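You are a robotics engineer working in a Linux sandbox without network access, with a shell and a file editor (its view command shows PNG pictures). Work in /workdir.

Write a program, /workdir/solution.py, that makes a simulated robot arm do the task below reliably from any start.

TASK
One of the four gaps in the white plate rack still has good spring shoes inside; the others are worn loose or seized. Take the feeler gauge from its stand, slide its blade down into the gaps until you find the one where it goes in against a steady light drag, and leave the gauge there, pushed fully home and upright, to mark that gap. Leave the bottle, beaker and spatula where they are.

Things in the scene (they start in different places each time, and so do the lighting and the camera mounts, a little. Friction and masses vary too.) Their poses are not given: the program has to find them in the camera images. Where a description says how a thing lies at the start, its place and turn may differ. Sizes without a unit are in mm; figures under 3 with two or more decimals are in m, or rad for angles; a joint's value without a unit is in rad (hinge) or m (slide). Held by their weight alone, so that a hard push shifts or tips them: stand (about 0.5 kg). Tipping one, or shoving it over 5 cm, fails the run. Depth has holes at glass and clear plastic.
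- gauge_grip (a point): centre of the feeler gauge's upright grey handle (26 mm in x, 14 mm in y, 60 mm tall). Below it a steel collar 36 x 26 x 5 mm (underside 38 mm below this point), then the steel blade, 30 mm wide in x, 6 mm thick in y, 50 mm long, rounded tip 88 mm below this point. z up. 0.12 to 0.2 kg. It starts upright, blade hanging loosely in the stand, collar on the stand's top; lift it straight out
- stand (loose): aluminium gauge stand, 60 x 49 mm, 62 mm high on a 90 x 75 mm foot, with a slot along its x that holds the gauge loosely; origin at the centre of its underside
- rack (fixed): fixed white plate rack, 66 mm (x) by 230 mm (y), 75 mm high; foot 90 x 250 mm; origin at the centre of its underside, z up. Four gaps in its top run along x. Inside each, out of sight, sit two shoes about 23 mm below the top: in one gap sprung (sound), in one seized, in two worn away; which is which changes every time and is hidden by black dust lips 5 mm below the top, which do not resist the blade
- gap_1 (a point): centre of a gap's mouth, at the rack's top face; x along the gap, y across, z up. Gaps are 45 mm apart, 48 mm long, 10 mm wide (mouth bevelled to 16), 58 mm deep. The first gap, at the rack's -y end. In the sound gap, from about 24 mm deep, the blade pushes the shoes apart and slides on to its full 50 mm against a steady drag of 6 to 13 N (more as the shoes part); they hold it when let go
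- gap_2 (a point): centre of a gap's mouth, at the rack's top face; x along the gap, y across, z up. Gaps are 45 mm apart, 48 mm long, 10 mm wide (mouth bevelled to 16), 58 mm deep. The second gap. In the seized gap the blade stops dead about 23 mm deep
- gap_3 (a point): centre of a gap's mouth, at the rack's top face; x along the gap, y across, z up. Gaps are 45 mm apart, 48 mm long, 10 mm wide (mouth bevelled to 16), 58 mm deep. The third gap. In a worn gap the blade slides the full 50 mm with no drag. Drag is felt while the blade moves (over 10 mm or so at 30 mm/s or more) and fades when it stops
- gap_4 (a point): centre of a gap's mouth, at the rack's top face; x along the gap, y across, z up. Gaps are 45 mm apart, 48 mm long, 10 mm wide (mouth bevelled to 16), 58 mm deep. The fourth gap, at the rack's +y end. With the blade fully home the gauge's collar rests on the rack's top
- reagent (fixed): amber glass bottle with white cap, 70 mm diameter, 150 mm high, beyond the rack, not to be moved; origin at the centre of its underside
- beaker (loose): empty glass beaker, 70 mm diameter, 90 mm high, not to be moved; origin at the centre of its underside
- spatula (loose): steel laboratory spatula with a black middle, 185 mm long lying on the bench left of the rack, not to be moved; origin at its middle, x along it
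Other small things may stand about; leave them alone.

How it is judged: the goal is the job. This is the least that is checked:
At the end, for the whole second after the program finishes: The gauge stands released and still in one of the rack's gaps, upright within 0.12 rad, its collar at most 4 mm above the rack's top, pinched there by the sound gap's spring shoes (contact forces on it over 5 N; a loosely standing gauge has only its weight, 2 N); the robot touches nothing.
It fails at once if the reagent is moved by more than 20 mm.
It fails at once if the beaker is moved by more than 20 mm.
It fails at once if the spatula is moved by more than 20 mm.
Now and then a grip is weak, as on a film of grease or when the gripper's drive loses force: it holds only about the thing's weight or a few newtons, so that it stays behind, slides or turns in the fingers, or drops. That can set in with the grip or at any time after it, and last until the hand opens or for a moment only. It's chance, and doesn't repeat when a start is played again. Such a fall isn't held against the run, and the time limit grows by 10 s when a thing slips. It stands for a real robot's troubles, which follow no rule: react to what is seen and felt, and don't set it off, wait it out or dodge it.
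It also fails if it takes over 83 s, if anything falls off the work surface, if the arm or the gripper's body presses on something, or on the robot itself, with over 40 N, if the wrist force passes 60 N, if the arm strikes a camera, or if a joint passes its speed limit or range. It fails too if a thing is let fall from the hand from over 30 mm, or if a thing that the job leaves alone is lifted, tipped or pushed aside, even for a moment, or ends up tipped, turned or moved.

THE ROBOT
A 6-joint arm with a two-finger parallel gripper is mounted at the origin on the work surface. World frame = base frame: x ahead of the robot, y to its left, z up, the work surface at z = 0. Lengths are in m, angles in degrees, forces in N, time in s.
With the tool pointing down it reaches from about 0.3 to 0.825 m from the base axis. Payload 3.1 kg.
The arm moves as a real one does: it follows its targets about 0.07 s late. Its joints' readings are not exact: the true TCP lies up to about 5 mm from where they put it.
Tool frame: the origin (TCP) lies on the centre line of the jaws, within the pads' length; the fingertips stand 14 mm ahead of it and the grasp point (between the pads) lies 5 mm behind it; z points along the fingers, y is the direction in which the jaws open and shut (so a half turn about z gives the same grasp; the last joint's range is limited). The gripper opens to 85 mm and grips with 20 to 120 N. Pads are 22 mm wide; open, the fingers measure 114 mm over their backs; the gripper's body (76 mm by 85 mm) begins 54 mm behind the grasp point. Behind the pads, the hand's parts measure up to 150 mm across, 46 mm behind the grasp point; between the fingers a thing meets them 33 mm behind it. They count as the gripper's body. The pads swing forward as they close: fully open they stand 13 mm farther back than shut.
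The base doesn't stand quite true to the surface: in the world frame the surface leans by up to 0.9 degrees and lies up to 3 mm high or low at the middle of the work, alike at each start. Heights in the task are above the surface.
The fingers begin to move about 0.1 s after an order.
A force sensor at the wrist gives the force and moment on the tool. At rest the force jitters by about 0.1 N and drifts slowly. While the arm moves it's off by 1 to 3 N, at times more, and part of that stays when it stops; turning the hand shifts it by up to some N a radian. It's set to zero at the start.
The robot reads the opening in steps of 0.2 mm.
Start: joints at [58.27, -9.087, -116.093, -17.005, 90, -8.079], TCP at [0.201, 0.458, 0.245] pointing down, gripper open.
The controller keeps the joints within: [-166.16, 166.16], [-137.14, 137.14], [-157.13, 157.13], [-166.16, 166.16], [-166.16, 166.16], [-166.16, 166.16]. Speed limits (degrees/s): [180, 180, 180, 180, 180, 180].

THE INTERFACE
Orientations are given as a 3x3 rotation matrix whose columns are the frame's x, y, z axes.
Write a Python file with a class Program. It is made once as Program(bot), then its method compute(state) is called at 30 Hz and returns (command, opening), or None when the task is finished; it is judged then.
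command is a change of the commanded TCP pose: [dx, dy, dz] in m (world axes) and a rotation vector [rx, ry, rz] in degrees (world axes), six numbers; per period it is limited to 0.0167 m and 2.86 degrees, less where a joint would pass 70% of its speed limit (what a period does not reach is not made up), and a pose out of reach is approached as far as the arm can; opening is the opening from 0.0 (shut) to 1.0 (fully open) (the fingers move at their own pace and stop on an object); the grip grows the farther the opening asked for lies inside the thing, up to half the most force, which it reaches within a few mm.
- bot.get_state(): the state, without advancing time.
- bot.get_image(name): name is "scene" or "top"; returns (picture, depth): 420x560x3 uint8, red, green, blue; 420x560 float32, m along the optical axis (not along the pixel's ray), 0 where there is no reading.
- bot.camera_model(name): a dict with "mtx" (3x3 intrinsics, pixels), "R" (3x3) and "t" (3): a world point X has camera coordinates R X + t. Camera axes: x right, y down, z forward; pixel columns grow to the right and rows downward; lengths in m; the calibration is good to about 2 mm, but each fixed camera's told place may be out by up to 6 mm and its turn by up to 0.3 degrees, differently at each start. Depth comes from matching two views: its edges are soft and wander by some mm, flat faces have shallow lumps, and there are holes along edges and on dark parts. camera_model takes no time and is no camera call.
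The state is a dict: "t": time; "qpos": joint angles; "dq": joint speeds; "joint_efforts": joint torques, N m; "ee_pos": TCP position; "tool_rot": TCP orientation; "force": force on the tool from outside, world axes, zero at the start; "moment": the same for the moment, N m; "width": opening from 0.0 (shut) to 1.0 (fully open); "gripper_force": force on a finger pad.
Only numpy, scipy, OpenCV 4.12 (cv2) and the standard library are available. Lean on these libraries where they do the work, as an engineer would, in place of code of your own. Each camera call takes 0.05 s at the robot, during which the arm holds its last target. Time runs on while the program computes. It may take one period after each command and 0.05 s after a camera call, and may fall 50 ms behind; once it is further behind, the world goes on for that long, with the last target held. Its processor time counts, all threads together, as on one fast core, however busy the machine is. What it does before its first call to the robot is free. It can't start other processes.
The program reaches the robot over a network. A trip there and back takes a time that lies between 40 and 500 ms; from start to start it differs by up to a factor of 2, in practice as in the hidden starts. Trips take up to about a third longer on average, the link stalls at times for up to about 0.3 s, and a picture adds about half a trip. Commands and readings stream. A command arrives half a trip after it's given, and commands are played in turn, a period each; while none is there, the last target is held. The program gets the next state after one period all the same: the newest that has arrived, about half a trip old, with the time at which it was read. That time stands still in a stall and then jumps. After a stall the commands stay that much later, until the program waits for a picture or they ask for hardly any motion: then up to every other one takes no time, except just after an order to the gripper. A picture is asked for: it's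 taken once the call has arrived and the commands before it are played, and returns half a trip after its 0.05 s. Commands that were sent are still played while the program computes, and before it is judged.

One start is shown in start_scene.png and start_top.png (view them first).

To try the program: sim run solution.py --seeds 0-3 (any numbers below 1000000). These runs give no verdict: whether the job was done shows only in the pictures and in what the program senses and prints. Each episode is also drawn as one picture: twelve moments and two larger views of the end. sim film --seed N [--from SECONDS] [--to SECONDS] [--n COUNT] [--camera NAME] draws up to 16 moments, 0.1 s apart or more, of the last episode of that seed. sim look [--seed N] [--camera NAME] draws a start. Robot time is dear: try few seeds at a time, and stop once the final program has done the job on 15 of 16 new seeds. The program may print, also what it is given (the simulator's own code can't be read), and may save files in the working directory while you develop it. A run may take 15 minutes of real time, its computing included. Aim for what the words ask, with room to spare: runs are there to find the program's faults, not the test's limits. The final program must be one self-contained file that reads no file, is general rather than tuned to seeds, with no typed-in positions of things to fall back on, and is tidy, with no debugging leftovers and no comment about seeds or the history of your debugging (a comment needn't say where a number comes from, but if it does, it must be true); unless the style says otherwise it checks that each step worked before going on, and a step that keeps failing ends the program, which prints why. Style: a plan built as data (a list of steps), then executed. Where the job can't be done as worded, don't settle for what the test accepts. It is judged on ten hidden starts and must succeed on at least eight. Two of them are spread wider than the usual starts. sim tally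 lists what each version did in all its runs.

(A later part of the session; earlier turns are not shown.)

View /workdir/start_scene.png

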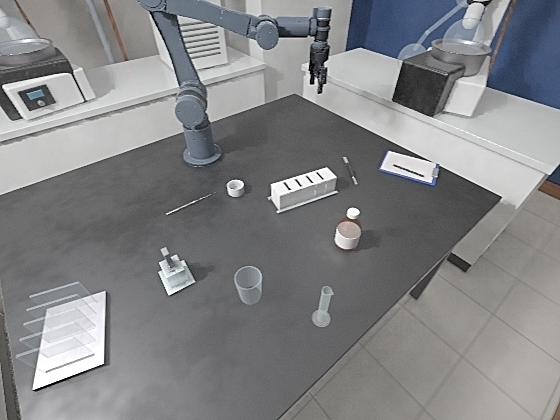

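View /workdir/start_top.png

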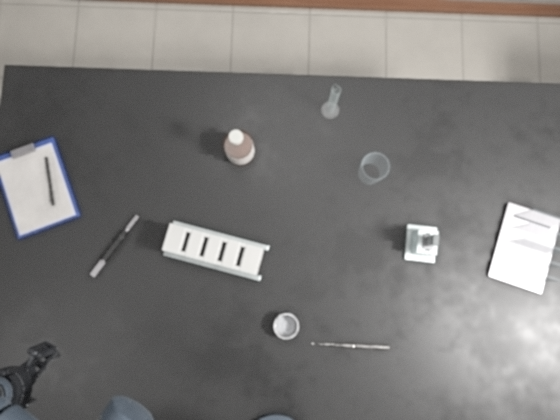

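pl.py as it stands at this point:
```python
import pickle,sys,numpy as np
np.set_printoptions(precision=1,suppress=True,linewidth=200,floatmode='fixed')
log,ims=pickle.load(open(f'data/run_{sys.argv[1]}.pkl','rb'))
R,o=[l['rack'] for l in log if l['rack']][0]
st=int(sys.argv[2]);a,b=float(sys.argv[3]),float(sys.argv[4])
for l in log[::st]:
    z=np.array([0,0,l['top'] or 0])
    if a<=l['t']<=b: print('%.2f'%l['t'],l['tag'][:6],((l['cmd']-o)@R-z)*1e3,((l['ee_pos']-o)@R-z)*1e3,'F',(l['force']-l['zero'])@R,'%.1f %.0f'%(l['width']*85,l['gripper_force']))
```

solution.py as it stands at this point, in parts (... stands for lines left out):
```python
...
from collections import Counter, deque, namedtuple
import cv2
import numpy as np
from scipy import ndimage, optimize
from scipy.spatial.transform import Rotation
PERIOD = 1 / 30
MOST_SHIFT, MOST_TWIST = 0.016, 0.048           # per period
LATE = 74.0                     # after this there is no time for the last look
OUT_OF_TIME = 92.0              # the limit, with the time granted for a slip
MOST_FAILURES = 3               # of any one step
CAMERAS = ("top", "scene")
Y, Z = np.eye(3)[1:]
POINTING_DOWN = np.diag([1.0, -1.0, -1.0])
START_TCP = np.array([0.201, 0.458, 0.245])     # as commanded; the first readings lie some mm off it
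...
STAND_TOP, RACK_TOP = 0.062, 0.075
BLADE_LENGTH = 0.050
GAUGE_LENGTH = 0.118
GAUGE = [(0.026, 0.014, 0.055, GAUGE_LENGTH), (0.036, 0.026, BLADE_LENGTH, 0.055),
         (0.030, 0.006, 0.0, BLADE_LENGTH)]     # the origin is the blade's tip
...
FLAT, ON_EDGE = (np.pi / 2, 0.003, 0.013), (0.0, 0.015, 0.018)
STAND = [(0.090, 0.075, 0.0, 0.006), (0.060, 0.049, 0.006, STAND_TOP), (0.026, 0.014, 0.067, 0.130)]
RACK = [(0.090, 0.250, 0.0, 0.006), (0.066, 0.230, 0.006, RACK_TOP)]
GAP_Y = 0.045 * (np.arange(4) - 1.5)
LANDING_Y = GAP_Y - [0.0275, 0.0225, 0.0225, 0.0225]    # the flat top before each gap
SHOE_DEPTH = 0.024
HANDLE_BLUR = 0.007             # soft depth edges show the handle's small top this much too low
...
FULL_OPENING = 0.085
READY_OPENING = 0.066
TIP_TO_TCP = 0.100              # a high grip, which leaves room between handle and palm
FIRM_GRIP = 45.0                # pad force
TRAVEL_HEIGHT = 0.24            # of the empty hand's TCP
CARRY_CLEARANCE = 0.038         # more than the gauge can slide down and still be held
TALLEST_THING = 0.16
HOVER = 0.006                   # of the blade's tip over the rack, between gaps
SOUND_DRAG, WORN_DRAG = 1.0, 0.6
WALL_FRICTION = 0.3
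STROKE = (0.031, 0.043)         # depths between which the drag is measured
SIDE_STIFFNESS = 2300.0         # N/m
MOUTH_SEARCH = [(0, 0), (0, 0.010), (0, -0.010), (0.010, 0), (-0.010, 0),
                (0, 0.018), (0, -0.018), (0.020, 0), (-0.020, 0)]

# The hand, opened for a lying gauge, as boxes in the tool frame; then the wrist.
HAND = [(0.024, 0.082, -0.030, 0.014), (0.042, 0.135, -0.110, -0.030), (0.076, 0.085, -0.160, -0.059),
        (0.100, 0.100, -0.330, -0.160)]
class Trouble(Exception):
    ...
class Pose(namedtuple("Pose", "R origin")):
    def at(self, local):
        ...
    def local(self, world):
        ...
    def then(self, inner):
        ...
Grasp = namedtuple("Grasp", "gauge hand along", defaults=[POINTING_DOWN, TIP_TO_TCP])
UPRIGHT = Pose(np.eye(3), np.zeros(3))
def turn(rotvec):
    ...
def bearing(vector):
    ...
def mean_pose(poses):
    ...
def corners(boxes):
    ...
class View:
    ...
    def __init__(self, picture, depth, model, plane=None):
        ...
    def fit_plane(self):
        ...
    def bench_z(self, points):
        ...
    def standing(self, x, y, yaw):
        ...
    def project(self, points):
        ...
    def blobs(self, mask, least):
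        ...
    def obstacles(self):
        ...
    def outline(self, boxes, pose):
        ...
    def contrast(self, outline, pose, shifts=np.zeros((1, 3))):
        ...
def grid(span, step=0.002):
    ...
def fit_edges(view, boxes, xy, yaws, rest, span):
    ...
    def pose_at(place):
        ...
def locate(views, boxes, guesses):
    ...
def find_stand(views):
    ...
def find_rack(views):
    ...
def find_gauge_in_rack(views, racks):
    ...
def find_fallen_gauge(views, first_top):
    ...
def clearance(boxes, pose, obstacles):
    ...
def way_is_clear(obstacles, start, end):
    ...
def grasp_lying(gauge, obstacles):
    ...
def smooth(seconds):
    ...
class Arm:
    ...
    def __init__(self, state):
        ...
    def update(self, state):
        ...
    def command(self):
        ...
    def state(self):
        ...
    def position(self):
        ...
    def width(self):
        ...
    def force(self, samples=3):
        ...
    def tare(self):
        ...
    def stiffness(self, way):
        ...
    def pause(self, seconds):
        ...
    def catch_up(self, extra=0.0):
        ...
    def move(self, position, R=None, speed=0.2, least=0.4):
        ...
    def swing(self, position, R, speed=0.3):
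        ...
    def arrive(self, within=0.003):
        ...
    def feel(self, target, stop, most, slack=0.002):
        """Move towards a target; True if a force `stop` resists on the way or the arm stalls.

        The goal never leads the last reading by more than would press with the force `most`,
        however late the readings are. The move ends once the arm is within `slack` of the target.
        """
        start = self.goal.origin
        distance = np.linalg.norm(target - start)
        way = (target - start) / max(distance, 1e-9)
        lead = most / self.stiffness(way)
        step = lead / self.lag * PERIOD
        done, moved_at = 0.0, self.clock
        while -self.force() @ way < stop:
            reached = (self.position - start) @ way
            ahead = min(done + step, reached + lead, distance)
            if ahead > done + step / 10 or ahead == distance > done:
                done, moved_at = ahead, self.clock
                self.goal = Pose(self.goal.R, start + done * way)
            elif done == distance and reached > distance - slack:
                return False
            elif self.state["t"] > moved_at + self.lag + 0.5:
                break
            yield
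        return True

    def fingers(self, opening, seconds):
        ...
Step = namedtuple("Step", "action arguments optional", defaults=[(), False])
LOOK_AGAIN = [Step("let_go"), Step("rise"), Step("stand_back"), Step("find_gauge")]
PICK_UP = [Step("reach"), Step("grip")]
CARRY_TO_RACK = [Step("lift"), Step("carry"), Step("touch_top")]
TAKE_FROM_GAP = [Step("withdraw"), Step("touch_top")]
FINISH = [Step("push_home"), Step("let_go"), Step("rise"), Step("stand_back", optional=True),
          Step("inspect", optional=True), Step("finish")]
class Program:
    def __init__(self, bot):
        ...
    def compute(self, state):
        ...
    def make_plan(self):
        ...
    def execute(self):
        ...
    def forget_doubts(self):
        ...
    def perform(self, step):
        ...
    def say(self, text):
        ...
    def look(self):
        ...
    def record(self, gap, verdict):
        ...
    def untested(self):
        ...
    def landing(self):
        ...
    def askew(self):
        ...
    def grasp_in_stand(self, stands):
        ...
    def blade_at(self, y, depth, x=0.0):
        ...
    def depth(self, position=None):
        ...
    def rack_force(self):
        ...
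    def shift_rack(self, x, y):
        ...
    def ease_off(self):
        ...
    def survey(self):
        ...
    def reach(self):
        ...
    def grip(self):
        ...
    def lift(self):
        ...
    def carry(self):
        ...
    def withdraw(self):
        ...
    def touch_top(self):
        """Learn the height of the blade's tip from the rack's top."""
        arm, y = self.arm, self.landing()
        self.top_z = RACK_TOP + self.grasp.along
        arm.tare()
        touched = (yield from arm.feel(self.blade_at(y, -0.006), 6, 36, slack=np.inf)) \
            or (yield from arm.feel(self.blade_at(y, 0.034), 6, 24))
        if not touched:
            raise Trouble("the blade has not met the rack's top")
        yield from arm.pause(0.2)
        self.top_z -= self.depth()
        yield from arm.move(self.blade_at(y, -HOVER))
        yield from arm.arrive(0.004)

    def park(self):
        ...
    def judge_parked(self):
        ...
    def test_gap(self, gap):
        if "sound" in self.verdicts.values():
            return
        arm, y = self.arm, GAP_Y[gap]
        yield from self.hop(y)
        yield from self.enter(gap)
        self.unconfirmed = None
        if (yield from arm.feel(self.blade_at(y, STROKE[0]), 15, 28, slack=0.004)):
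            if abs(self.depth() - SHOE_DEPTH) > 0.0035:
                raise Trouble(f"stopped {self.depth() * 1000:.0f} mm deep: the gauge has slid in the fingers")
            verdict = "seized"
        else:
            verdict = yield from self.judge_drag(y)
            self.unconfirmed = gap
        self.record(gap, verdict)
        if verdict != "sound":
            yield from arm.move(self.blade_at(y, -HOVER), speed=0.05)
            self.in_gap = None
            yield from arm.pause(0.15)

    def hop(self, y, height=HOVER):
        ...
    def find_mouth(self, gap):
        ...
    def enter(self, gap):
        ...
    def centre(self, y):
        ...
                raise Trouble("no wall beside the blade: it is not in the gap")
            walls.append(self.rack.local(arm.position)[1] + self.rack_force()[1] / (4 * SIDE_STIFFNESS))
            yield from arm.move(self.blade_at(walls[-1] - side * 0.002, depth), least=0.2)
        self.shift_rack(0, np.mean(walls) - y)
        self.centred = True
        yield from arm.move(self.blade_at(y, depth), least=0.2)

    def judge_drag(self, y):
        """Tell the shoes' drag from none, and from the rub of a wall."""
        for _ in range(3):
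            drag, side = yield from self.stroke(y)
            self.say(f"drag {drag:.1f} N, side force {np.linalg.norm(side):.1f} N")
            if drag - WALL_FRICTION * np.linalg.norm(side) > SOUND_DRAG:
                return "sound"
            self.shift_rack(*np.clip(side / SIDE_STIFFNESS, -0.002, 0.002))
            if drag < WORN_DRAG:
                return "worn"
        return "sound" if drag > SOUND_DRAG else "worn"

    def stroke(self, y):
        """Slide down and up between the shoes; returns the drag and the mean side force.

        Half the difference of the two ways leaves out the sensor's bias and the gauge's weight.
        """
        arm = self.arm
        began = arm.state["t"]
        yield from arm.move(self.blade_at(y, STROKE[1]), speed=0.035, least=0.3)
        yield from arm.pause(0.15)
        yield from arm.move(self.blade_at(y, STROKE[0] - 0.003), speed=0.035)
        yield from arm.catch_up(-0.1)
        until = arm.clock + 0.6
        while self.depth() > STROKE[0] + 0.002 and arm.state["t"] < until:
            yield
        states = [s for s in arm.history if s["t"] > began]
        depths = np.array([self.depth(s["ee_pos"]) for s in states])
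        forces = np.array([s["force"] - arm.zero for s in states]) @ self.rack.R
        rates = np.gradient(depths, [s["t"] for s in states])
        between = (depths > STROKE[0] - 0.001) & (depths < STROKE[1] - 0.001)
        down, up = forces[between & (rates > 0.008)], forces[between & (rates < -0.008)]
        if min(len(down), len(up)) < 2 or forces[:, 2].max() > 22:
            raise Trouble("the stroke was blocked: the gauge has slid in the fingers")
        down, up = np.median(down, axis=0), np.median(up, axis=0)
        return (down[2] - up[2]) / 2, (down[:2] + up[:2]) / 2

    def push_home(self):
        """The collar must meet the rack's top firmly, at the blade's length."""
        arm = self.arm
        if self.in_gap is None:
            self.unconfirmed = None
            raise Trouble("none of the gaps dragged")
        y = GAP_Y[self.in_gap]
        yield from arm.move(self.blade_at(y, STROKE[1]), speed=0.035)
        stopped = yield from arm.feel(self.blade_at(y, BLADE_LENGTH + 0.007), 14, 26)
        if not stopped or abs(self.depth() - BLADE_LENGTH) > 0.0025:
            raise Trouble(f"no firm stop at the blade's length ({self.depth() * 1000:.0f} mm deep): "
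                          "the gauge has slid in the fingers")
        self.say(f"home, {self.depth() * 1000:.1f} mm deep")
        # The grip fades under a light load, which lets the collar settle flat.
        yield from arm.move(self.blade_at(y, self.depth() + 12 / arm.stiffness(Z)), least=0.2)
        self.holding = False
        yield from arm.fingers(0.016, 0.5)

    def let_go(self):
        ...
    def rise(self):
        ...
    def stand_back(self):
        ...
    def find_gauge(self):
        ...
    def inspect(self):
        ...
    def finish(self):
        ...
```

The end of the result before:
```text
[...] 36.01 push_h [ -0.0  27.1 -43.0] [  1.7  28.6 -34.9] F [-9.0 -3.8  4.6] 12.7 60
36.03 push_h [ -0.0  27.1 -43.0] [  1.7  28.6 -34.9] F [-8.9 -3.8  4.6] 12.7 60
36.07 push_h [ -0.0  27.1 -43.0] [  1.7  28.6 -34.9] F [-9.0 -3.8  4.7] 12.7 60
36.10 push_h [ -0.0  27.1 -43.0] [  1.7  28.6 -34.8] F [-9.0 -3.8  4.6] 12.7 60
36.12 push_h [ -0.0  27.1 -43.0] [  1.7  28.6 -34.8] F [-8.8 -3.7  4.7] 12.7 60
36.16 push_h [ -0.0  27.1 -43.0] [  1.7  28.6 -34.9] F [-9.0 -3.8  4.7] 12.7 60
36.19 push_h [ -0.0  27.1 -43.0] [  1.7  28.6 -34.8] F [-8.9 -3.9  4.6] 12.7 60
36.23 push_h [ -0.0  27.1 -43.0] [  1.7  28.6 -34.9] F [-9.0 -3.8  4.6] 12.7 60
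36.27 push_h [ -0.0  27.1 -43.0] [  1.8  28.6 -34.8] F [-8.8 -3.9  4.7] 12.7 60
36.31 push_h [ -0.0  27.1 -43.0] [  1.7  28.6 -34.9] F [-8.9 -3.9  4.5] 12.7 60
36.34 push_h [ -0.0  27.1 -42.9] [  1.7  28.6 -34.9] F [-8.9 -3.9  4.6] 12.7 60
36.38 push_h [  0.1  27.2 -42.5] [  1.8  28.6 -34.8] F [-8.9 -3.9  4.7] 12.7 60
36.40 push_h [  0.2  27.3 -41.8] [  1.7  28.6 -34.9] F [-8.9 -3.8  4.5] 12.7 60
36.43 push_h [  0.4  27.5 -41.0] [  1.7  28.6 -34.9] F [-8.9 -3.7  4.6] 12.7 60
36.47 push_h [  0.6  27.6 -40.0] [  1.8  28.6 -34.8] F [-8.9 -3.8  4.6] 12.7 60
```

```bash
cd /workdir; python3 - <<'E'
s=open('solution.py').read()
def rep(a,b):
    global s
    assert s.count(a)==1,a
    s=s.replace(a,b)
rep("(yield from arm.feel(self.blade_at(y, STROKE[0]), 15, 28, slack=0.004))","(yield from self.press(y, STROKE[0], slack=0.004))")
rep('''        yield from arm.move(self.blade_at(y, STROKE[1]), speed=0.035)
        stopped = yield from arm.feel(self.blade_at(y, BLADE_LENGTH + 0.007), 14, 26)
''','''        stopped = yield from self.press(y, BLADE_LENGTH + 0.008, slack=0.003)
''')
rep('''    def judge_drag(self, y):''','''    def press(self, y, depth, slack):
        """Slide the blade down its gap; True if something firm stops it from below."""
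        for _ in range(4):
            if not (yield from self.arm.feel(self.blade_at(y, depth), 15, 28, slack)):
                return False
            force = self.rack_force()
            if force[2] > 12:
                return True
            side = np.linalg.norm(force[:2])
            self.say(f"the blade binds with {side:.0f} N from the side: moving over")
            self.shift_rack(*force[:2] * SIDE_STEP / max(side, 4.0))
            yield from self.arm.move(self.blade_at(y, self.depth()))
            yield from self.arm.catch_up()
        raise Trouble("the blade keeps binding")

    def judge_drag(self, y):''')
rep('''        down, up = np.median(down''','''        knock = max(forces[:, 0], key=abs)
        if abs(knock) > 7:      # the blade has met an end of the gap
            self.shift_rack(np.sign(knock) * SIDE_STEP, 0)
        down, up = np.median(down''')
rep('''SIDE_STIFFNESS =''','''SIDE_STEP = 0.003               # away from a wall that the blade binds on
SIDE_STIFFNESS =''')
open('solution.py','w').write(s)
E
cat solution.py dev_tail.py inj0.py > dev.py; sim run dev.py --seeds 100,106 | tee o.txt; k=$(awk '$1=="key"{print $2;exit}' o.txt); python3 pl.py $k 4 34 41
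```

```text
seed 100: ran (45.92 s, 0.32 s of it while the program computed)
  peaks (forces smoothed over 0.04 s; joint_speed as a share of its limit): {'wrist_N': 27.17, 'joint_speed': 0.38}
  printed:
    [ 23.1 s] drag 0.0 N, side force 0.1 N
    [ 23.1 s] gap 1 is worn
    [ 28.8 s] drag 0.1 N, side force 0.4 N
    [ 28.8 s] gap 2 is worn
    [ 34.6 s] drag 3.9 N, side force 0.6 N
    [ 34.6 s] gap 3 is sound
    [ 36.8 s] the blade binds with 11 N from the side: moving over
    [ 39.8 s] home, 49.6 mm deep
    [ 44.3 s] done: the gauge marks gap 3
    key 112085 lag 0.39 shift [-2.8  3.3  0. ] top 3.0 | survey 0.0, reach 0.8, grip 6.4, lift 8.0, carry 9.2, touch_top 11.5, hop 15.1, enter 16.0, centre 17.3, judge_drag 21.8, hop 23.9, enter 25.3, judge_drag 27.6, hop 29.6, enter 31.1, judge_drag 33.4, push_home 34.6, let_go 40.5, stand_back 42.2, inspect 43.3
seed 106: ran (45.86 s, 0.22 s of it while the program computed)
  peaks (forces smoothed over 0.04 s; joint_speed as a share of its limit): {'wrist_N': 24.91, 'joint_speed': 0.26}
  printed:
    [ 21.7 s] drag -0.2 N, side force 0.9 N
    [ 21.7 s] gap 1 is worn
    [ 26.2 s] gap 2 is seized
    [ 32.0 s] drag 0.2 N, side force 0.3 N
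    [ 32.0 s] gap 3 is worn
    [ 37.8 s] drag 2.8 N, side force 1.4 N
    [ 37.8 s] gap 4 is sound
    [ 40.0 s] home, 49.9 mm deep
    [ 44.3 s] done: the gauge marks gap 4
    key 204463 lag 0.40 shift [-0.1  4.9 -0. ] top 2.0 | survey 0.0, reach 0.7, grip 5.9, lift 7.5, carry 8.6, touch_top 9.9, hop 13.8, enter 14.8, centre 16.0, judge_drag 20.4, hop 22.5, enter 23.8, hop 27.0, enter 28.5, judge_drag 30.8, hop 32.8, enter 34.1, judge_drag 36.6, push_home 37.8, let_go 40.7, stand_back 42.4, inspect 43.3
seed 100 drawn, picture: /workdir/pics/film_47_100.png
seed 106 drawn, picture: /workdir/pics/film_47_106.png
2 run
34.06 judge_ [ -0.0  27.1 -32.8] [ -0.7  26.9 -43.2] F [0.5 0.4 2.5] 12.7 59
34.20 judge_ [ -0.0  27.1 -28.2] [ -0.7  26.9 -43.2] F [0.4 0.5 2.6] 12.7 59
34.33 judge_ [ -0.0  27.1 -28.0] [ -3.3  26.6 -43.5] F [ 3.0  1.8 -1.9] 12.7 59
34.42 judge_ [ -0.0  27.1 -28.0] [ -4.3  26.6 -39.8] F [ 0.3  0.4 -4.0] 12.7 58
34.59 push_h [ -0.0  27.1 -28.6] [ -2.6  27.0 -31.7] F [-2.0  0.5 -2.8] 12.7 59
34.69 push_h [ -0.0  27.1 -31.2] [ -2.0  27.0 -30.3] F [-3.0  0.1 -3.2] 12.7 59
34.80 push_h [ -0.0  27.1 -33.8] [ -1.5  27.1 -29.2] F [-2.2 -0.2 -2.9] 12.7 59
34.99 push_h [ -0.0  27.1 -36.3] [ -1.2  27.1 -28.7] F [-2.5  0.0 -2.4] 12.7 59
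35.08 push_h [ -0.0  27.1 -36.3] [ -0.4  27.5 -27.8] F [-2.7 -1.1 -1.6] 12.7 59
35.26 push_h [ -0.0  27.1 -36.3] [  1.6  28.0 -27.6] F [-9.1 -3.8  5.4] 12.7 60
35.38 push_h [ -0.0  27.1 -36.3] [  1.4  28.6 -28.7] F [-8.9 -4.9  4.4] 12.7 59
35.52 push_h [ -0.0  27.1 -36.7] [  1.4  28.5 -29.1] F [-8.8 -4.2  3.6] 12.7 59
35.66 push_h [ -0.0  27.1 -36.7] [  1.4  28.5 -29.1] F [-8.9 -3.9  3.7] 12.7 59
35.79 push_h [ -0.0  27.1 -36.7] [  1.5  28.5 -29.2] F [-9.9 -4.5  4.5] 12.7 60
35.93 push_h [ -0.0  27.1 -36.9] [  1.5  28.5 -29.3] F [-9.9 -4.7  4.2] 12.7 60
36.06 push_h [ -0.0  27.1 -36.9] [  1.5  28.5 -29.3] F [-9.9 -4.6  4.4] 12.7 60
36.18 push_h [ -0.0  27.1 -36.9] [  1.5  28.5 -29.3] F [-10.0  -4.6   4.2] 12.7 60
36.33 push_h [ -0.0  27.1 -36.9] [  1.5  28.5 -29.3] F [-10.0  -4.7   4.3] 12.7 60
36.46 push_h [ -0.0  27.1 -36.9] [  1.5  28.5 -29.3] F [-9.8 -4.7  4.4] 12.7 60
36.59 push_h [ -0.0  27.1 -36.9] [  1.5  28.5 -29.3] F [-9.9 -4.7  4.3] 12.7 60
36.73 push_h [ -0.0  27.1 -36.9] [  1.5  28.5 -29.3] F [-9.9 -4.6  4.3] 12.7 60
36.87 push_h [ -0.2  27.0 -36.4] [  1.5  28.5 -29.3] F [-9.9 -4.7  4.3] 12.7 60
36.98 push_h [ -1.4  26.4 -33.1] [  1.5  28.5 -29.3] F [-9.9 -4.7  4.4] 12.7 60
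37.09 push_h [ -2.6  25.9 -29.8] [  1.5  28.5 -29.3] F [-9.9 -4.8  4.3] 12.7 60
37.27 push_h [ -2.8  25.8 -29.3] [  1.3  28.4 -29.6] F [-7.7 -3.6  3.6] 12.7 60
37.41 push_h [ -2.8  25.8 -29.3] [  0.4  27.8 -29.3] F [-1.0  0.3 -4.4] 12.7 58
37.52 push_h [ -2.8  25.8 -29.3] [ -0.3  26.7 -27.1] F [ 1.4  0.5 -2.5] 12.7 59
37.62 push_h [ -2.8  25.8 -29.3] [ -0.5  26.0 -26.6] F [ 2.5  2.0 -0.9] 12.7 59
37.76 push_h [ -2.8  25.8 -31.9] [ -1.0  25.9 -26.5] F [3.2 3.0 1.0] 12.7 59
37.76 push_h [ -2.8  25.8 -34.1] [ -1.0  25.9 -26.5] F [3.2 3.0 1.0] 12.7 59
38.06 push_h [ -2.8  25.8 -35.4] [ -2.7  25.9 -28.0] F [2.4 3.0 1.7] 12.7 59
38.18 push_h [ -2.8  25.8 -35.9] [ -3.0  25.9 -28.3] F [3.0 2.9 1.6] 12.7 59
38.33 push_h [ -2.8  25.8 -37.2] [ -4.2  26.2 -29.6] F [1.3 2.0 2.1] 12.7 59
38.42 push_h [ -2.8  25.8 -38.4] [ -4.0  26.4 -30.8] F [-0.4  1.6  2.9] 12.7 60
38.59 push_h [ -2.8  25.8 -39.7] [ -4.0  26.5 -34.2] F [0.5 1.5 2.7] 12.7 60
38.73 push_h [ -2.8  25.8 -42.3] [ -3.9  26.5 -35.9] F [-0.3  1.0  3.8] 12.7 60
38.82 push_h [ -2.8  25.8 -44.4] [ -3.8  26.5 -36.8] F [-0.1  0.7  3.4] 12.7 60
39.00 push_h [ -2.8  25.8 -46.4] [ -3.7  26.5 -39.6] F [-0.1  1.3  3.5] 12.7 60
39.13 push_h [ -2.8  25.8 -48.9] [ -3.7  26.6 -42.2] F [-0.2  2.0  3.5] 12.7 60
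39.23 push_h [ -2.8  25.8 -51.5] [ -3.8  26.6 -44.0] F [0.4 1.5 2.6] 12.7 59
39.39 push_h [ -2.8  25.8 -53.5] [ -3.7  26.6 -46.1] F [-0.5  1.1  3.3] 12.7 60
39.54 push_h [ -2.8  25.8 -56.0] [ -3.8  26.7 -49.0] F [0.2 1.1 3.3] 12.7 60
39.62 push_h [ -2.8  25.8 -57.0] [ -3.5  27.1 -49.4] F [-4.9 -0.9 11.7] 12.7 61
39.80 push_h [ -2.8  25.8 -57.1] [ -2.2  27.6 -49.5] F [-7.9 -1.8 19.7] 12.7 62
39.90 push_h [ -2.8  25.8 -53.9] [ -1.3  27.7 -49.6] F [-7.4 -2.3 22.6] 12.7 62
40.07 push_h [ -2.8  25.8 -52.8] [ -0.5  27.8 -49.6] F [-8.5 -3.0 26.9] 12.7 63
40.20 push_h [ -2.8  25.8 -52.8] [ -0.4  27.8 -49.6] F [-8.5 -2.8 26.9] 12.7 63
40.31 push_h [ -2.8  25.8 -52.8] [ -0.5  27.7 -49.6] F [-3.9 -0.8 24.7] 12.7 63
40.47 push_h [ -2.8  25.8 -52.8] [ -0.7  27.6 -49.6] F [ 0.0  1.0 22.7] 12.7 62
40.55 let_go [ -2.8  25.8 -52.8] [ -0.7  27.7 -49.6] F [ 0.1  1.0 22.7] 12.7 62
40.73 let_go [ -2.8  25.8 -52.8] [ -0.7  27.6 -49.6] F [ 0.0  0.9 22.8] 12.7 62
40.87 let_go [ -2.8  25.8 -52.8] [ -1.0  27.8 -50.1] F [ 4.5  2.8 14.2] 13.9 5
41.00 let_go [ -2.8  25.8 -52.8] [ -3.1  26.3 -53.3] F [0.8 0.6 3.3] 21.2 0
```

```bash
cd /workdir; sed -i 's/        if not touched:/        if not touched or self.rack_force()[2] < 3:/' solution.py; sim run solution.py --seeds 200-207 | grep -v drawn
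```

```text
seed 200: ran (40.36 s, 0.34 s of it while the program computed)
  peaks (forces smoothed over 0.04 s; joint_speed as a share of its limit): {'wrist_N': 29.6, 'joint_speed': 0.33}
  printed:
    [ 21.0 s] drag -0.0 N, side force 0.1 N
    [ 21.0 s] gap 1 is worn
    [ 26.5 s] drag -0.1 N, side force 0.4 N
    [ 26.5 s] gap 2 is worn
    [ 32.2 s] drag 3.8 N, side force 0.1 N
    [ 32.2 s] gap 3 is sound
    [ 34.2 s] home, 49.6 mm deep
    [ 38.8 s] done: the gauge marks gap 3
seed 201: ran (34.14 s, 0.31 s of it while the program computed)
  peaks (forces smoothed over 0.04 s; joint_speed as a share of its limit): {'wrist_N': 26.54, 'joint_speed': 0.25}
  printed:
    [ 20.8 s] drag -0.3 N, side force 0.5 N
    [ 20.8 s] gap 1 is worn
    [ 26.3 s] drag 3.4 N, side force 0.2 N
    [ 26.3 s] gap 2 is sound
    [ 28.2 s] home, 49.7 mm deep
    [ 32.6 s] done: the gauge marks gap 2
seed 202: ran (55.43 s, 0.33 s of it while the program computed)
  peaks (forces smoothed over 0.04 s; joint_speed as a share of its limit): {'wrist_N': 24.37, 'joint_speed': 0.28}
  printed:
    [ 25.8 s] drag 0.0 N, side force 0.5 N
    [ 25.8 s] gap 1 is worn
    [ 33.0 s] drag -0.0 N, side force 0.3 N
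    [ 33.0 s] gap 2 is worn
    [ 38.9 s] gap 3 is seized
    [ 46.1 s] drag 2.9 N, side force 0.6 N
    [ 46.1 s] gap 4 is sound
    [ 48.8 s] home, 49.3 mm deep
    [ 53.7 s] done: the gauge marks gap 4
seed 203: ran (35.27 s, 0.36 s of it while the program computed)
  peaks (forces smoothed over 0.04 s; joint_speed as a share of its limit): {'wrist_N': 24.73, 'joint_speed': 0.33}
  printed:
    [ 25.7 s] drag 3.5 N, side force 0.7 N
    [ 25.7 s] gap 1 is sound
    [ 28.9 s] home, 49.7 mm deep
    [ 33.6 s] done: the gauge marks gap 1
seed 204: ran (45.18 s, 0.23 s of it while the program computed)
  peaks (forces smoothed over 0.04 s; joint_speed as a share of its limit): {'wrist_N': 27.68, 'joint_speed': 0.47}
  printed:
    [ 20.9 s] gap 1 is seized
    [ 26.5 s] drag -0.1 N, side force 0.4 N
    [ 26.5 s] gap 2 is worn
    [ 32.0 s] drag 3.5 N, side force 0.4 N
    [ 32.0 s] gap 3 is sound
    [ 39.3 s] home, 49.6 mm deep
    [ 43.6 s] done: the gauge marks gap 3
seed 205: ran (41.95 s, 0.22 s of it while the program computed)
  peaks (forces smoothed over 0.04 s; joint_speed as a share of its limit): {'wrist_N': 28.73, 'joint_speed': 0.57}
  printed:
    [ 24.6 s] gap 1 is seized
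    [ 32.4 s] drag 4.0 N, side force 0.1 N
    [ 32.4 s] gap 2 is sound
    [ 35.5 s] home, 49.8 mm deep
    [ 40.2 s] done: the gauge marks gap 2
seed 206: ran (51.68 s, 0.26 s of it while the program computed)
  peaks (forces smoothed over 0.04 s; joint_speed as a share of its limit): {'wrist_N': 24.52, 'joint_speed': 0.48}
  printed:
    [ 24.0 s] drag -0.2 N, side force 0.3 N
    [ 24.0 s] gap 1 is worn
    [ 29.4 s] gap 2 is seized
    [ 36.0 s] drag 0.5 N, side force 0.6 N
    [ 36.0 s] gap 3 is worn
    [ 42.7 s] drag 3.0 N, side force 0.4 N
    [ 42.7 s] gap 4 is sound
    [ 45.3 s] home, 49.7 mm deep
    [ 50.1 s] done: the gauge marks gap 4
seed 207: ran (51.66 s, 0.31 s of it while the program computed)
  peaks (forces smoothed over 0.04 s; joint_speed as a share of its limit): {'wrist_N': 28.86, 'joint_speed': 0.32}
  printed:
    [ 26.4 s] drag 0.2 N, side force 0.5 N
    [ 26.4 s] gap 1 is worn
    [ 34.2 s] drag -0.3 N, side force 0.7 N
    [ 34.2 s] gap 2 is worn
    [ 42.1 s] drag 4.0 N, side force 0.7 N
    [ 42.1 s] gap 3 is sound
    [ 45.3 s] home, 49.6 mm deep
    [ 49.9 s] done: the gauge marks gap 3
8 run
```

```bash
cd /workdir; cat solution.py dev_tail.py inj0.py > dev.py; sim run dev.py --seeds 204 | tee o.txt; k=$(awk '$1=="key"{print $2;exit}' o.txt); python3 pl.py $k 6 31 42
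```

```text
seed 204: ran (44.08 s, 0.28 s of it while the program computed)
  peaks (forces smoothed over 0.04 s; joint_speed as a share of its limit): {'wrist_N': 27.56, 'joint_speed': 0.47}
  printed:
    [ 21.0 s] gap 1 is seized
    [ 26.6 s] drag 0.1 N, side force 0.2 N
    [ 26.6 s] gap 2 is worn
    [ 32.0 s] drag 3.7 N, side force 0.3 N
    [ 32.0 s] gap 3 is sound
    [ 38.3 s] home, 49.6 mm deep
    [ 42.5 s] done: the gauge marks gap 3
    key 166526 lag 0.35 shift [0.1 5.8 0. ] top 1.9 | survey 0.0, reach 0.7, grip 6.1, lift 7.6, carry 8.8, touch_top 10.5, hop 14.2, enter 15.2, centre 16.5, hop 21.8, enter 23.3, judge_drag 25.5, hop 27.4, enter 28.6, judge_drag 30.8, push_home 32.0, let_go 39.0, stand_back 40.7, inspect 41.7
seed 204 drawn, picture: /workdir/pics/film_56_204.png
1 run
31.08 judge_ [  0.1  28.3 -43.0] [ -0.2  28.2 -30.6] F [0.3 0.0 3.7] 12.9 60
31.29 judge_ [  0.1  28.3 -42.1] [ -0.3  28.3 -38.5] F [1.0 0.2 3.4] 12.9 60
31.46 judge_ [  0.1  28.3 -32.8] [ -0.7  28.2 -43.2] F [0.1 0.2 2.8] 12.9 60
31.70 judge_ [  0.1  28.3 -28.0] [ -0.9  28.1 -43.2] F [2.9 0.9 2.0] 12.9 60
31.88 judge_ [  0.1  28.3 -28.0] [ -4.0  28.0 -38.1] F [-0.6 -1.0 -4.0] 12.9 59
32.12 push_h [  0.1  28.3 -31.2] [ -1.9  28.4 -30.1] F [-2.3  0.0 -2.0] 12.9 59
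32.31 push_h [  0.1  28.3 -35.1] [ -1.2  28.2 -29.0] F [-3.2 -0.2 -0.7] 12.9 59
32.51 push_h [  0.1  28.3 -35.8] [  1.4  28.7 -27.4] F [-3.3 -1.4  2.2] 12.9 60
32.63 push_h [  0.1  28.3 -35.9] [  1.9  29.0 -29.1] F [-7.8 -2.7  5.2] 12.9 60
32.91 push_h [  0.1  28.3 -36.9] [  1.8  29.5 -30.1] F [-7.8 -3.3  3.8] 12.9 60
33.09 push_h [  0.1  28.3 -37.6] [  1.8  29.5 -30.8] F [-8.1 -3.3  4.7] 12.9 60
33.30 push_h [  0.1  28.3 -38.0] [  1.8  29.5 -31.1] F [-8.0 -3.3  4.9] 12.9 60
33.47 push_h [  0.1  28.3 -38.5] [  1.8  29.5 -31.6] F [-9.1 -3.8  5.3] 12.9 60
33.71 push_h [  0.1  28.3 -39.1] [  1.7  29.5 -32.2] F [-8.1 -3.4  4.7] 12.9 60
33.91 push_h [  0.1  28.3 -40.0] [  1.7  29.5 -33.1] F [-8.0 -2.9  4.7] 12.9 60
34.07 push_h [  0.1  28.3 -40.2] [  1.7  29.5 -33.4] F [-8.2 -3.3  4.6] 12.9 60
34.31 push_h [  0.1  28.3 -41.3] [  1.7  29.5 -34.5] F [-8.6 -3.3  5.3] 12.9 60
34.51 push_h [  0.1  28.3 -41.5] [  1.7  29.5 -34.6] F [-9.0 -3.5  5.1] 12.9 60
34.66 push_h [  0.1  28.3 -42.5] [  1.7  29.5 -35.6] F [-8.3 -3.3  5.0] 12.9 60
34.88 push_h [  0.1  28.3 -43.0] [  1.7  29.5 -36.2] F [-8.8 -3.3  5.1] 12.9 60
35.11 push_h [  0.1  28.3 -43.8] [  1.7  29.5 -36.9] F [-8.3 -3.5  5.0] 12.9 60
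35.29 push_h [  0.1  28.3 -44.8] [  1.7  29.5 -38.0] F [-8.1 -3.6  4.8] 12.9 60
35.49 push_h [  0.1  28.3 -45.0] [  1.7  29.5 -38.2] F [-8.9 -3.8  5.2] 12.9 60
35.71 push_h [  0.1  28.3 -46.2] [  1.7  29.5 -39.4] F [-8.6 -3.8  4.9] 12.9 60
35.90 push_h [  0.1  28.3 -47.0] [  1.6  29.5 -40.2] F [-8.7 -3.8  4.2] 12.9 60
36.06 push_h [  0.1  28.3 -47.6] [  1.7  29.5 -40.7] F [-8.6 -3.8  4.6] 12.9 60
36.31 push_h [  0.1  28.3 -48.6] [  1.6  29.5 -41.7] F [-9.0 -3.9  4.8] 12.9 60
36.51 push_h [  0.1  28.3 -49.3] [  1.6  29.5 -42.5] F [-9.4 -4.4  5.7] 12.9 60
36.71 push_h [  0.1  28.3 -50.1] [  1.6  29.5 -43.2] F [-9.2 -4.1  4.9] 12.9 60
36.91 push_h [  0.1  28.3 -51.3] [  1.6  29.5 -44.4] F [-8.9 -4.5  4.9] 12.9 60
37.11 push_h [  0.1  28.3 -51.8] [  1.6  29.5 -45.0] F [-9.3 -4.4  5.0] 12.9 60
37.30 push_h [  0.1  28.3 -52.9] [  1.6  29.5 -46.1] F [-9.0 -4.3  4.8] 12.9 60
37.51 push_h [  0.1  28.3 -53.7] [  1.6  29.5 -46.8] F [-9.3 -4.3  5.0] 12.9 60
37.67 push_h [  0.1  28.3 -54.6] [  1.6  29.5 -47.7] F [-9.6 -4.2  5.2] 12.9 60
37.91 push_h [  0.1  28.3 -55.7] [  1.6  29.5 -48.8] F [-9.4 -4.6  4.8] 12.9 60
38.11 push_h [  0.1  28.3 -56.4] [  1.6  29.5 -49.6] F [-12.7  -5.9   8.6] 12.9 61
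38.31 push_h [  0.1  28.3 -56.2] [  1.8  29.6 -49.6] F [-19.7  -8.7  16.8] 12.9 62
38.52 push_h [  0.1  28.3 -52.6] [  1.8  29.7 -49.6] F [-21.0  -9.5  17.9] 12.9 62
38.72 push_h [  0.1  28.3 -52.6] [  1.8  29.6 -49.6] F [-19.3  -8.6  17.4] 12.9 62
38.91 push_h [  0.1  28.3 -52.6] [  1.6  29.6 -49.6] F [-12.8  -6.0  13.7] 12.9 62
39.11 let_go [  0.1  28.3 -52.6] [  1.6  29.6 -49.6] F [-12.9  -6.1  13.7] 12.9 62
39.30 let_go [  0.1  28.3 -52.6] [  1.8  29.7 -49.7] F [-0.2 -0.6  2.1] 14.3 0
39.48 let_go [  0.1  28.3 -52.6] [  1.8  28.7 -50.2] F [-0.3  0.6  1.7] 30.7 0
39.71 let_go [  0.1  28.3 -52.6] [  2.2  27.1 -50.7] F [ 0.1 -0.6  2.3] 58.6 0
39.90 let_go [  0.1  28.2 -45.7] [  0.9  27.1 -51.8] F [-0.1 -0.3  2.0] 66.1 0
40.08 let_go [  0.3  27.9 -13.7] [  0.4  27.1 -52.4] F [-0.3 -0.0  2.2] 66.1 0
40.31 let_go [ 0.6 27.4 28.9] [ -3.5  25.6 -43.9] F [0.1 0.3 1.3] 66.1 0
40.49 let_go [ 0.8 27.0 60.9] [ -2.6  25.5 -10.2] F [-1.2 -0.4  1.4] 66.1 0
40.71 stand_ [-1.8 29.1 67.8] [-1.6 25.2 35.7] F [ 0.4 -0.8  1.3] 66.1 0
40.92 stand_ [-39.2  57.0  68.3] [-0.9 25.1 63.0] F [ 0.2 -0.8  2.6] 66.1 0
41.10 stand_ [-109.5   96.8   69.2] [-5.1 30.7 69.4] F [ 0.8 -1.4  1.7] 66.1 0
41.31 stand_ [-184.0  123.8   70.0] [-48.7  63.5  71.0] F [ 0.5 -0.8  2.1] 66.1 0
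41.51 stand_ [-230.5  133.4   70.4] [-122.2  103.0   72.5] F [0.4 1.5 1.0] 66.1 0
```

```bash
cd /workdir; python3 - <<'E'
s=open('solution.py').read()
def rep(a,b):
    global s
    assert s.count(a)==1,a
    s=s.replace(a,b)
rep('"""Move towards a target; True if a force `stop` resists on the way or the arm stalls.','"""Move towards a target; True if a force `stop` resists, or the move binds sideways or stalls.')
rep('''        while -self.force() @ way < stop:
''','''        while (resistance := -self.force() @ way) < stop:
            if np.linalg.norm(np.cross(self.force(), way)) > max(BINDING_FORCE, 1.3 * resistance):
                break
''')
rep("abs(knock) > 7: ","abs(knock) > BINDING_FORCE: ")
rep('''SIDE_STEP =''','''BINDING_FORCE = 7.0             # from the side: more than the shoes' friction
SIDE_STEP =''')
open('solution.py','w').write(s)
E
sim run solution.py --seeds 204 | grep -v drawn; sim run solution.py --seeds 300-307 | grep -v drawn
```

```text
seed 204: ran (40.96 s, 0.32 s of it while the program computed)
  peaks (forces smoothed over 0.04 s; joint_speed as a share of its limit): {'wrist_N': 26.51, 'joint_speed': 0.47}
  printed:
    [ 21.0 s] gap 1 is seized
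    [ 26.6 s] drag 0.1 N, side force 0.3 N
    [ 26.6 s] gap 2 is worn
    [ 32.0 s] drag 3.5 N, side force 0.1 N
    [ 32.0 s] gap 3 is sound
    [ 32.6 s] the blade binds with 7 N from the side: moving over
    [ 35.2 s] home, 49.8 mm deep
    [ 39.4 s] done: the gauge marks gap 3
1 run
seed 300: ran (83.97 s, 0.19 s of it while the program computed)
  peaks (forces smoothed over 0.04 s; joint_speed as a share of its limit): {'wrist_N': 24.1, 'joint_speed': 0.29}
  printed:
    [ 22.2 s] the blade binds with 8 N from the side: moving over
    [ 27.0 s] drag 1.2 N, side force 6.4 N
    [ 29.1 s] drag 1.3 N, side force 6.3 N
    [ 30.6 s] drag 0.1 N, side force 2.3 N
    [ 30.6 s] gap 1 is worn
    [ 37.8 s] drag 2.7 N, side force 3.0 N
    [ 37.8 s] gap 2 is sound
    [ 39.5 s] the blade binds with 6 N from the side: moving over
    [ 41.9 s] the blade binds with 7 N from the side: moving over
    [ 46.8 s] the blade binds with 7 N from the side: moving over
    [ 47.7 s] the blade binds with 7 N from the side: moving over
    [ 48.8 s] push_home: the blade keeps binding
    [ 53.8 s] the gauge stands in gap 2, 50 mm deep
    [ 58.8 s] the pads press with only 28 N: gripping again
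    [ 72.7 s] drag 2.2 N, side force 4.4 N
    [ 74.8 s] drag 2.2 N, side force 5.4 N
    [ 76.9 s] drag 1.8 N, side force 5.4 N
    [ 76.9 s] gap 2 is sound
    [ 79.7 s] home, 49.8 mm deep
    [ 82.2 s] no time to stand_back
    [ 82.2 s] no time to inspect
    [ 82.2 s] done: the gauge marks gap 2
seed 301: ran (30.15 s, 0.33 s of it while the program computed)
  peaks (forces smoothed over 0.04 s; joint_speed as a share of its limit): {'wrist_N': 26.07, 'joint_speed': 0.29}
  printed:
    [ 22.0 s] drag 2.6 N, side force 1.4 N
    [ 22.0 s] gap 1 is sound
    [ 24.0 s] home, 49.7 mm deep
    [ 28.6 s] done: the gauge marks gap 1
seed 302: ran (31.59 s, 0.28 s of it while the program computed)
  peaks (forces smoothed over 0.04 s; joint_speed as a share of its limit): {'wrist_N': 24.86, 'joint_speed': 0.26}
  printed:
    [ 23.0 s] drag 3.4 N, side force 0.8 N
    [ 23.0 s] gap 1 is sound
    [ 25.4 s] home, 49.6 mm deep
    [ 29.9 s] done: the gauge marks gap 1
seed 303: ran (29.55 s, 0.28 s of it while the program computed)
  peaks (forces smoothed over 0.04 s; joint_speed as a share of its limit): {'wrist_N': 24.08, 'joint_speed': 0.34}
  printed:
    [ 21.5 s] drag 2.7 N, side force 0.8 N
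    [ 21.5 s] gap 1 is sound
    [ 23.9 s] home, 49.6 mm deep
    [ 28.0 s] done: the gauge marks gap 1
seed 304: ran (70.23 s, 0.34 s of it while the program computed)
  peaks (forces smoothed over 0.04 s; joint_speed as a share of its limit): {'wrist_N': 24.38, 'joint_speed': 0.25}
  printed:
    [  8.7 s] lift: the gauge has left the fingers
    [ 14.2 s] the gauge is in its stand
    [ 20.1 s] the pads press with only 6 N: gripping again
    [ 34.7 s] gap 1 is seized
    [ 40.3 s] drag -0.1 N, side force 0.5 N
    [ 40.3 s] gap 2 is worn
    [ 45.9 s] test_gap: the stroke was blocked: the gauge has slid in the fingers
    [ 49.8 s] the gauge stands in gap 3, 27 mm deep
    [ 62.3 s] drag 2.9 N, side force 0.3 N
    [ 62.3 s] gap 3 is sound
    [ 64.3 s] home, 49.8 mm deep
    [ 68.7 s] done: the gauge marks gap 3
seed 305: ran (43.68 s, 0.35 s of it while the program computed)
  peaks (forces smoothed over 0.04 s; joint_speed as a share of its limit): {'wrist_N': 27.07, 'joint_speed': 0.3}
  printed:
    [ 21.8 s] gap 1 is seized
    [ 28.4 s] drag -0.2 N, side force 0.2 N
    [ 28.4 s] gap 2 is worn
    [ 34.9 s] drag 3.5 N, side force 0.4 N
    [ 34.9 s] gap 3 is sound
    [ 37.3 s] home, 50.1 mm deep
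    [ 42.0 s] done: the gauge marks gap 3
seed 306: ran (41.04 s, 0.3 s of it while the program computed)
  peaks (forces smoothed over 0.04 s; joint_speed as a share of its limit): {'wrist_N': 27.28, 'joint_speed': 0.28}
  printed:
    [ 24.6 s] drag 0.3 N, side force 0.2 N
    [ 24.6 s] gap 1 is worn
    [ 31.7 s] drag 3.3 N, side force 0.2 N
    [ 31.7 s] gap 2 is sound
    [ 34.6 s] home, 49.6 mm deep
    [ 39.4 s] done: the gauge marks gap 2
seed 307: ran (40.68 s, 0.39 s of it while the program computed)
  peaks (forces smoothed over 0.04 s; joint_speed as a share of its limit): {'wrist_N': 28.11, 'joint_speed': 0.27}
  printed:
    [ 24.9 s] drag -0.4 N, side force 0.4 N
    [ 24.9 s] gap 1 is worn
    [ 31.7 s] drag 3.8 N, side force 0.4 N
    [ 31.7 s] gap 2 is sound
    [ 34.4 s] home, 49.9 mm deep
    [ 39.1 s] done: the gauge marks gap 2
8 run
```

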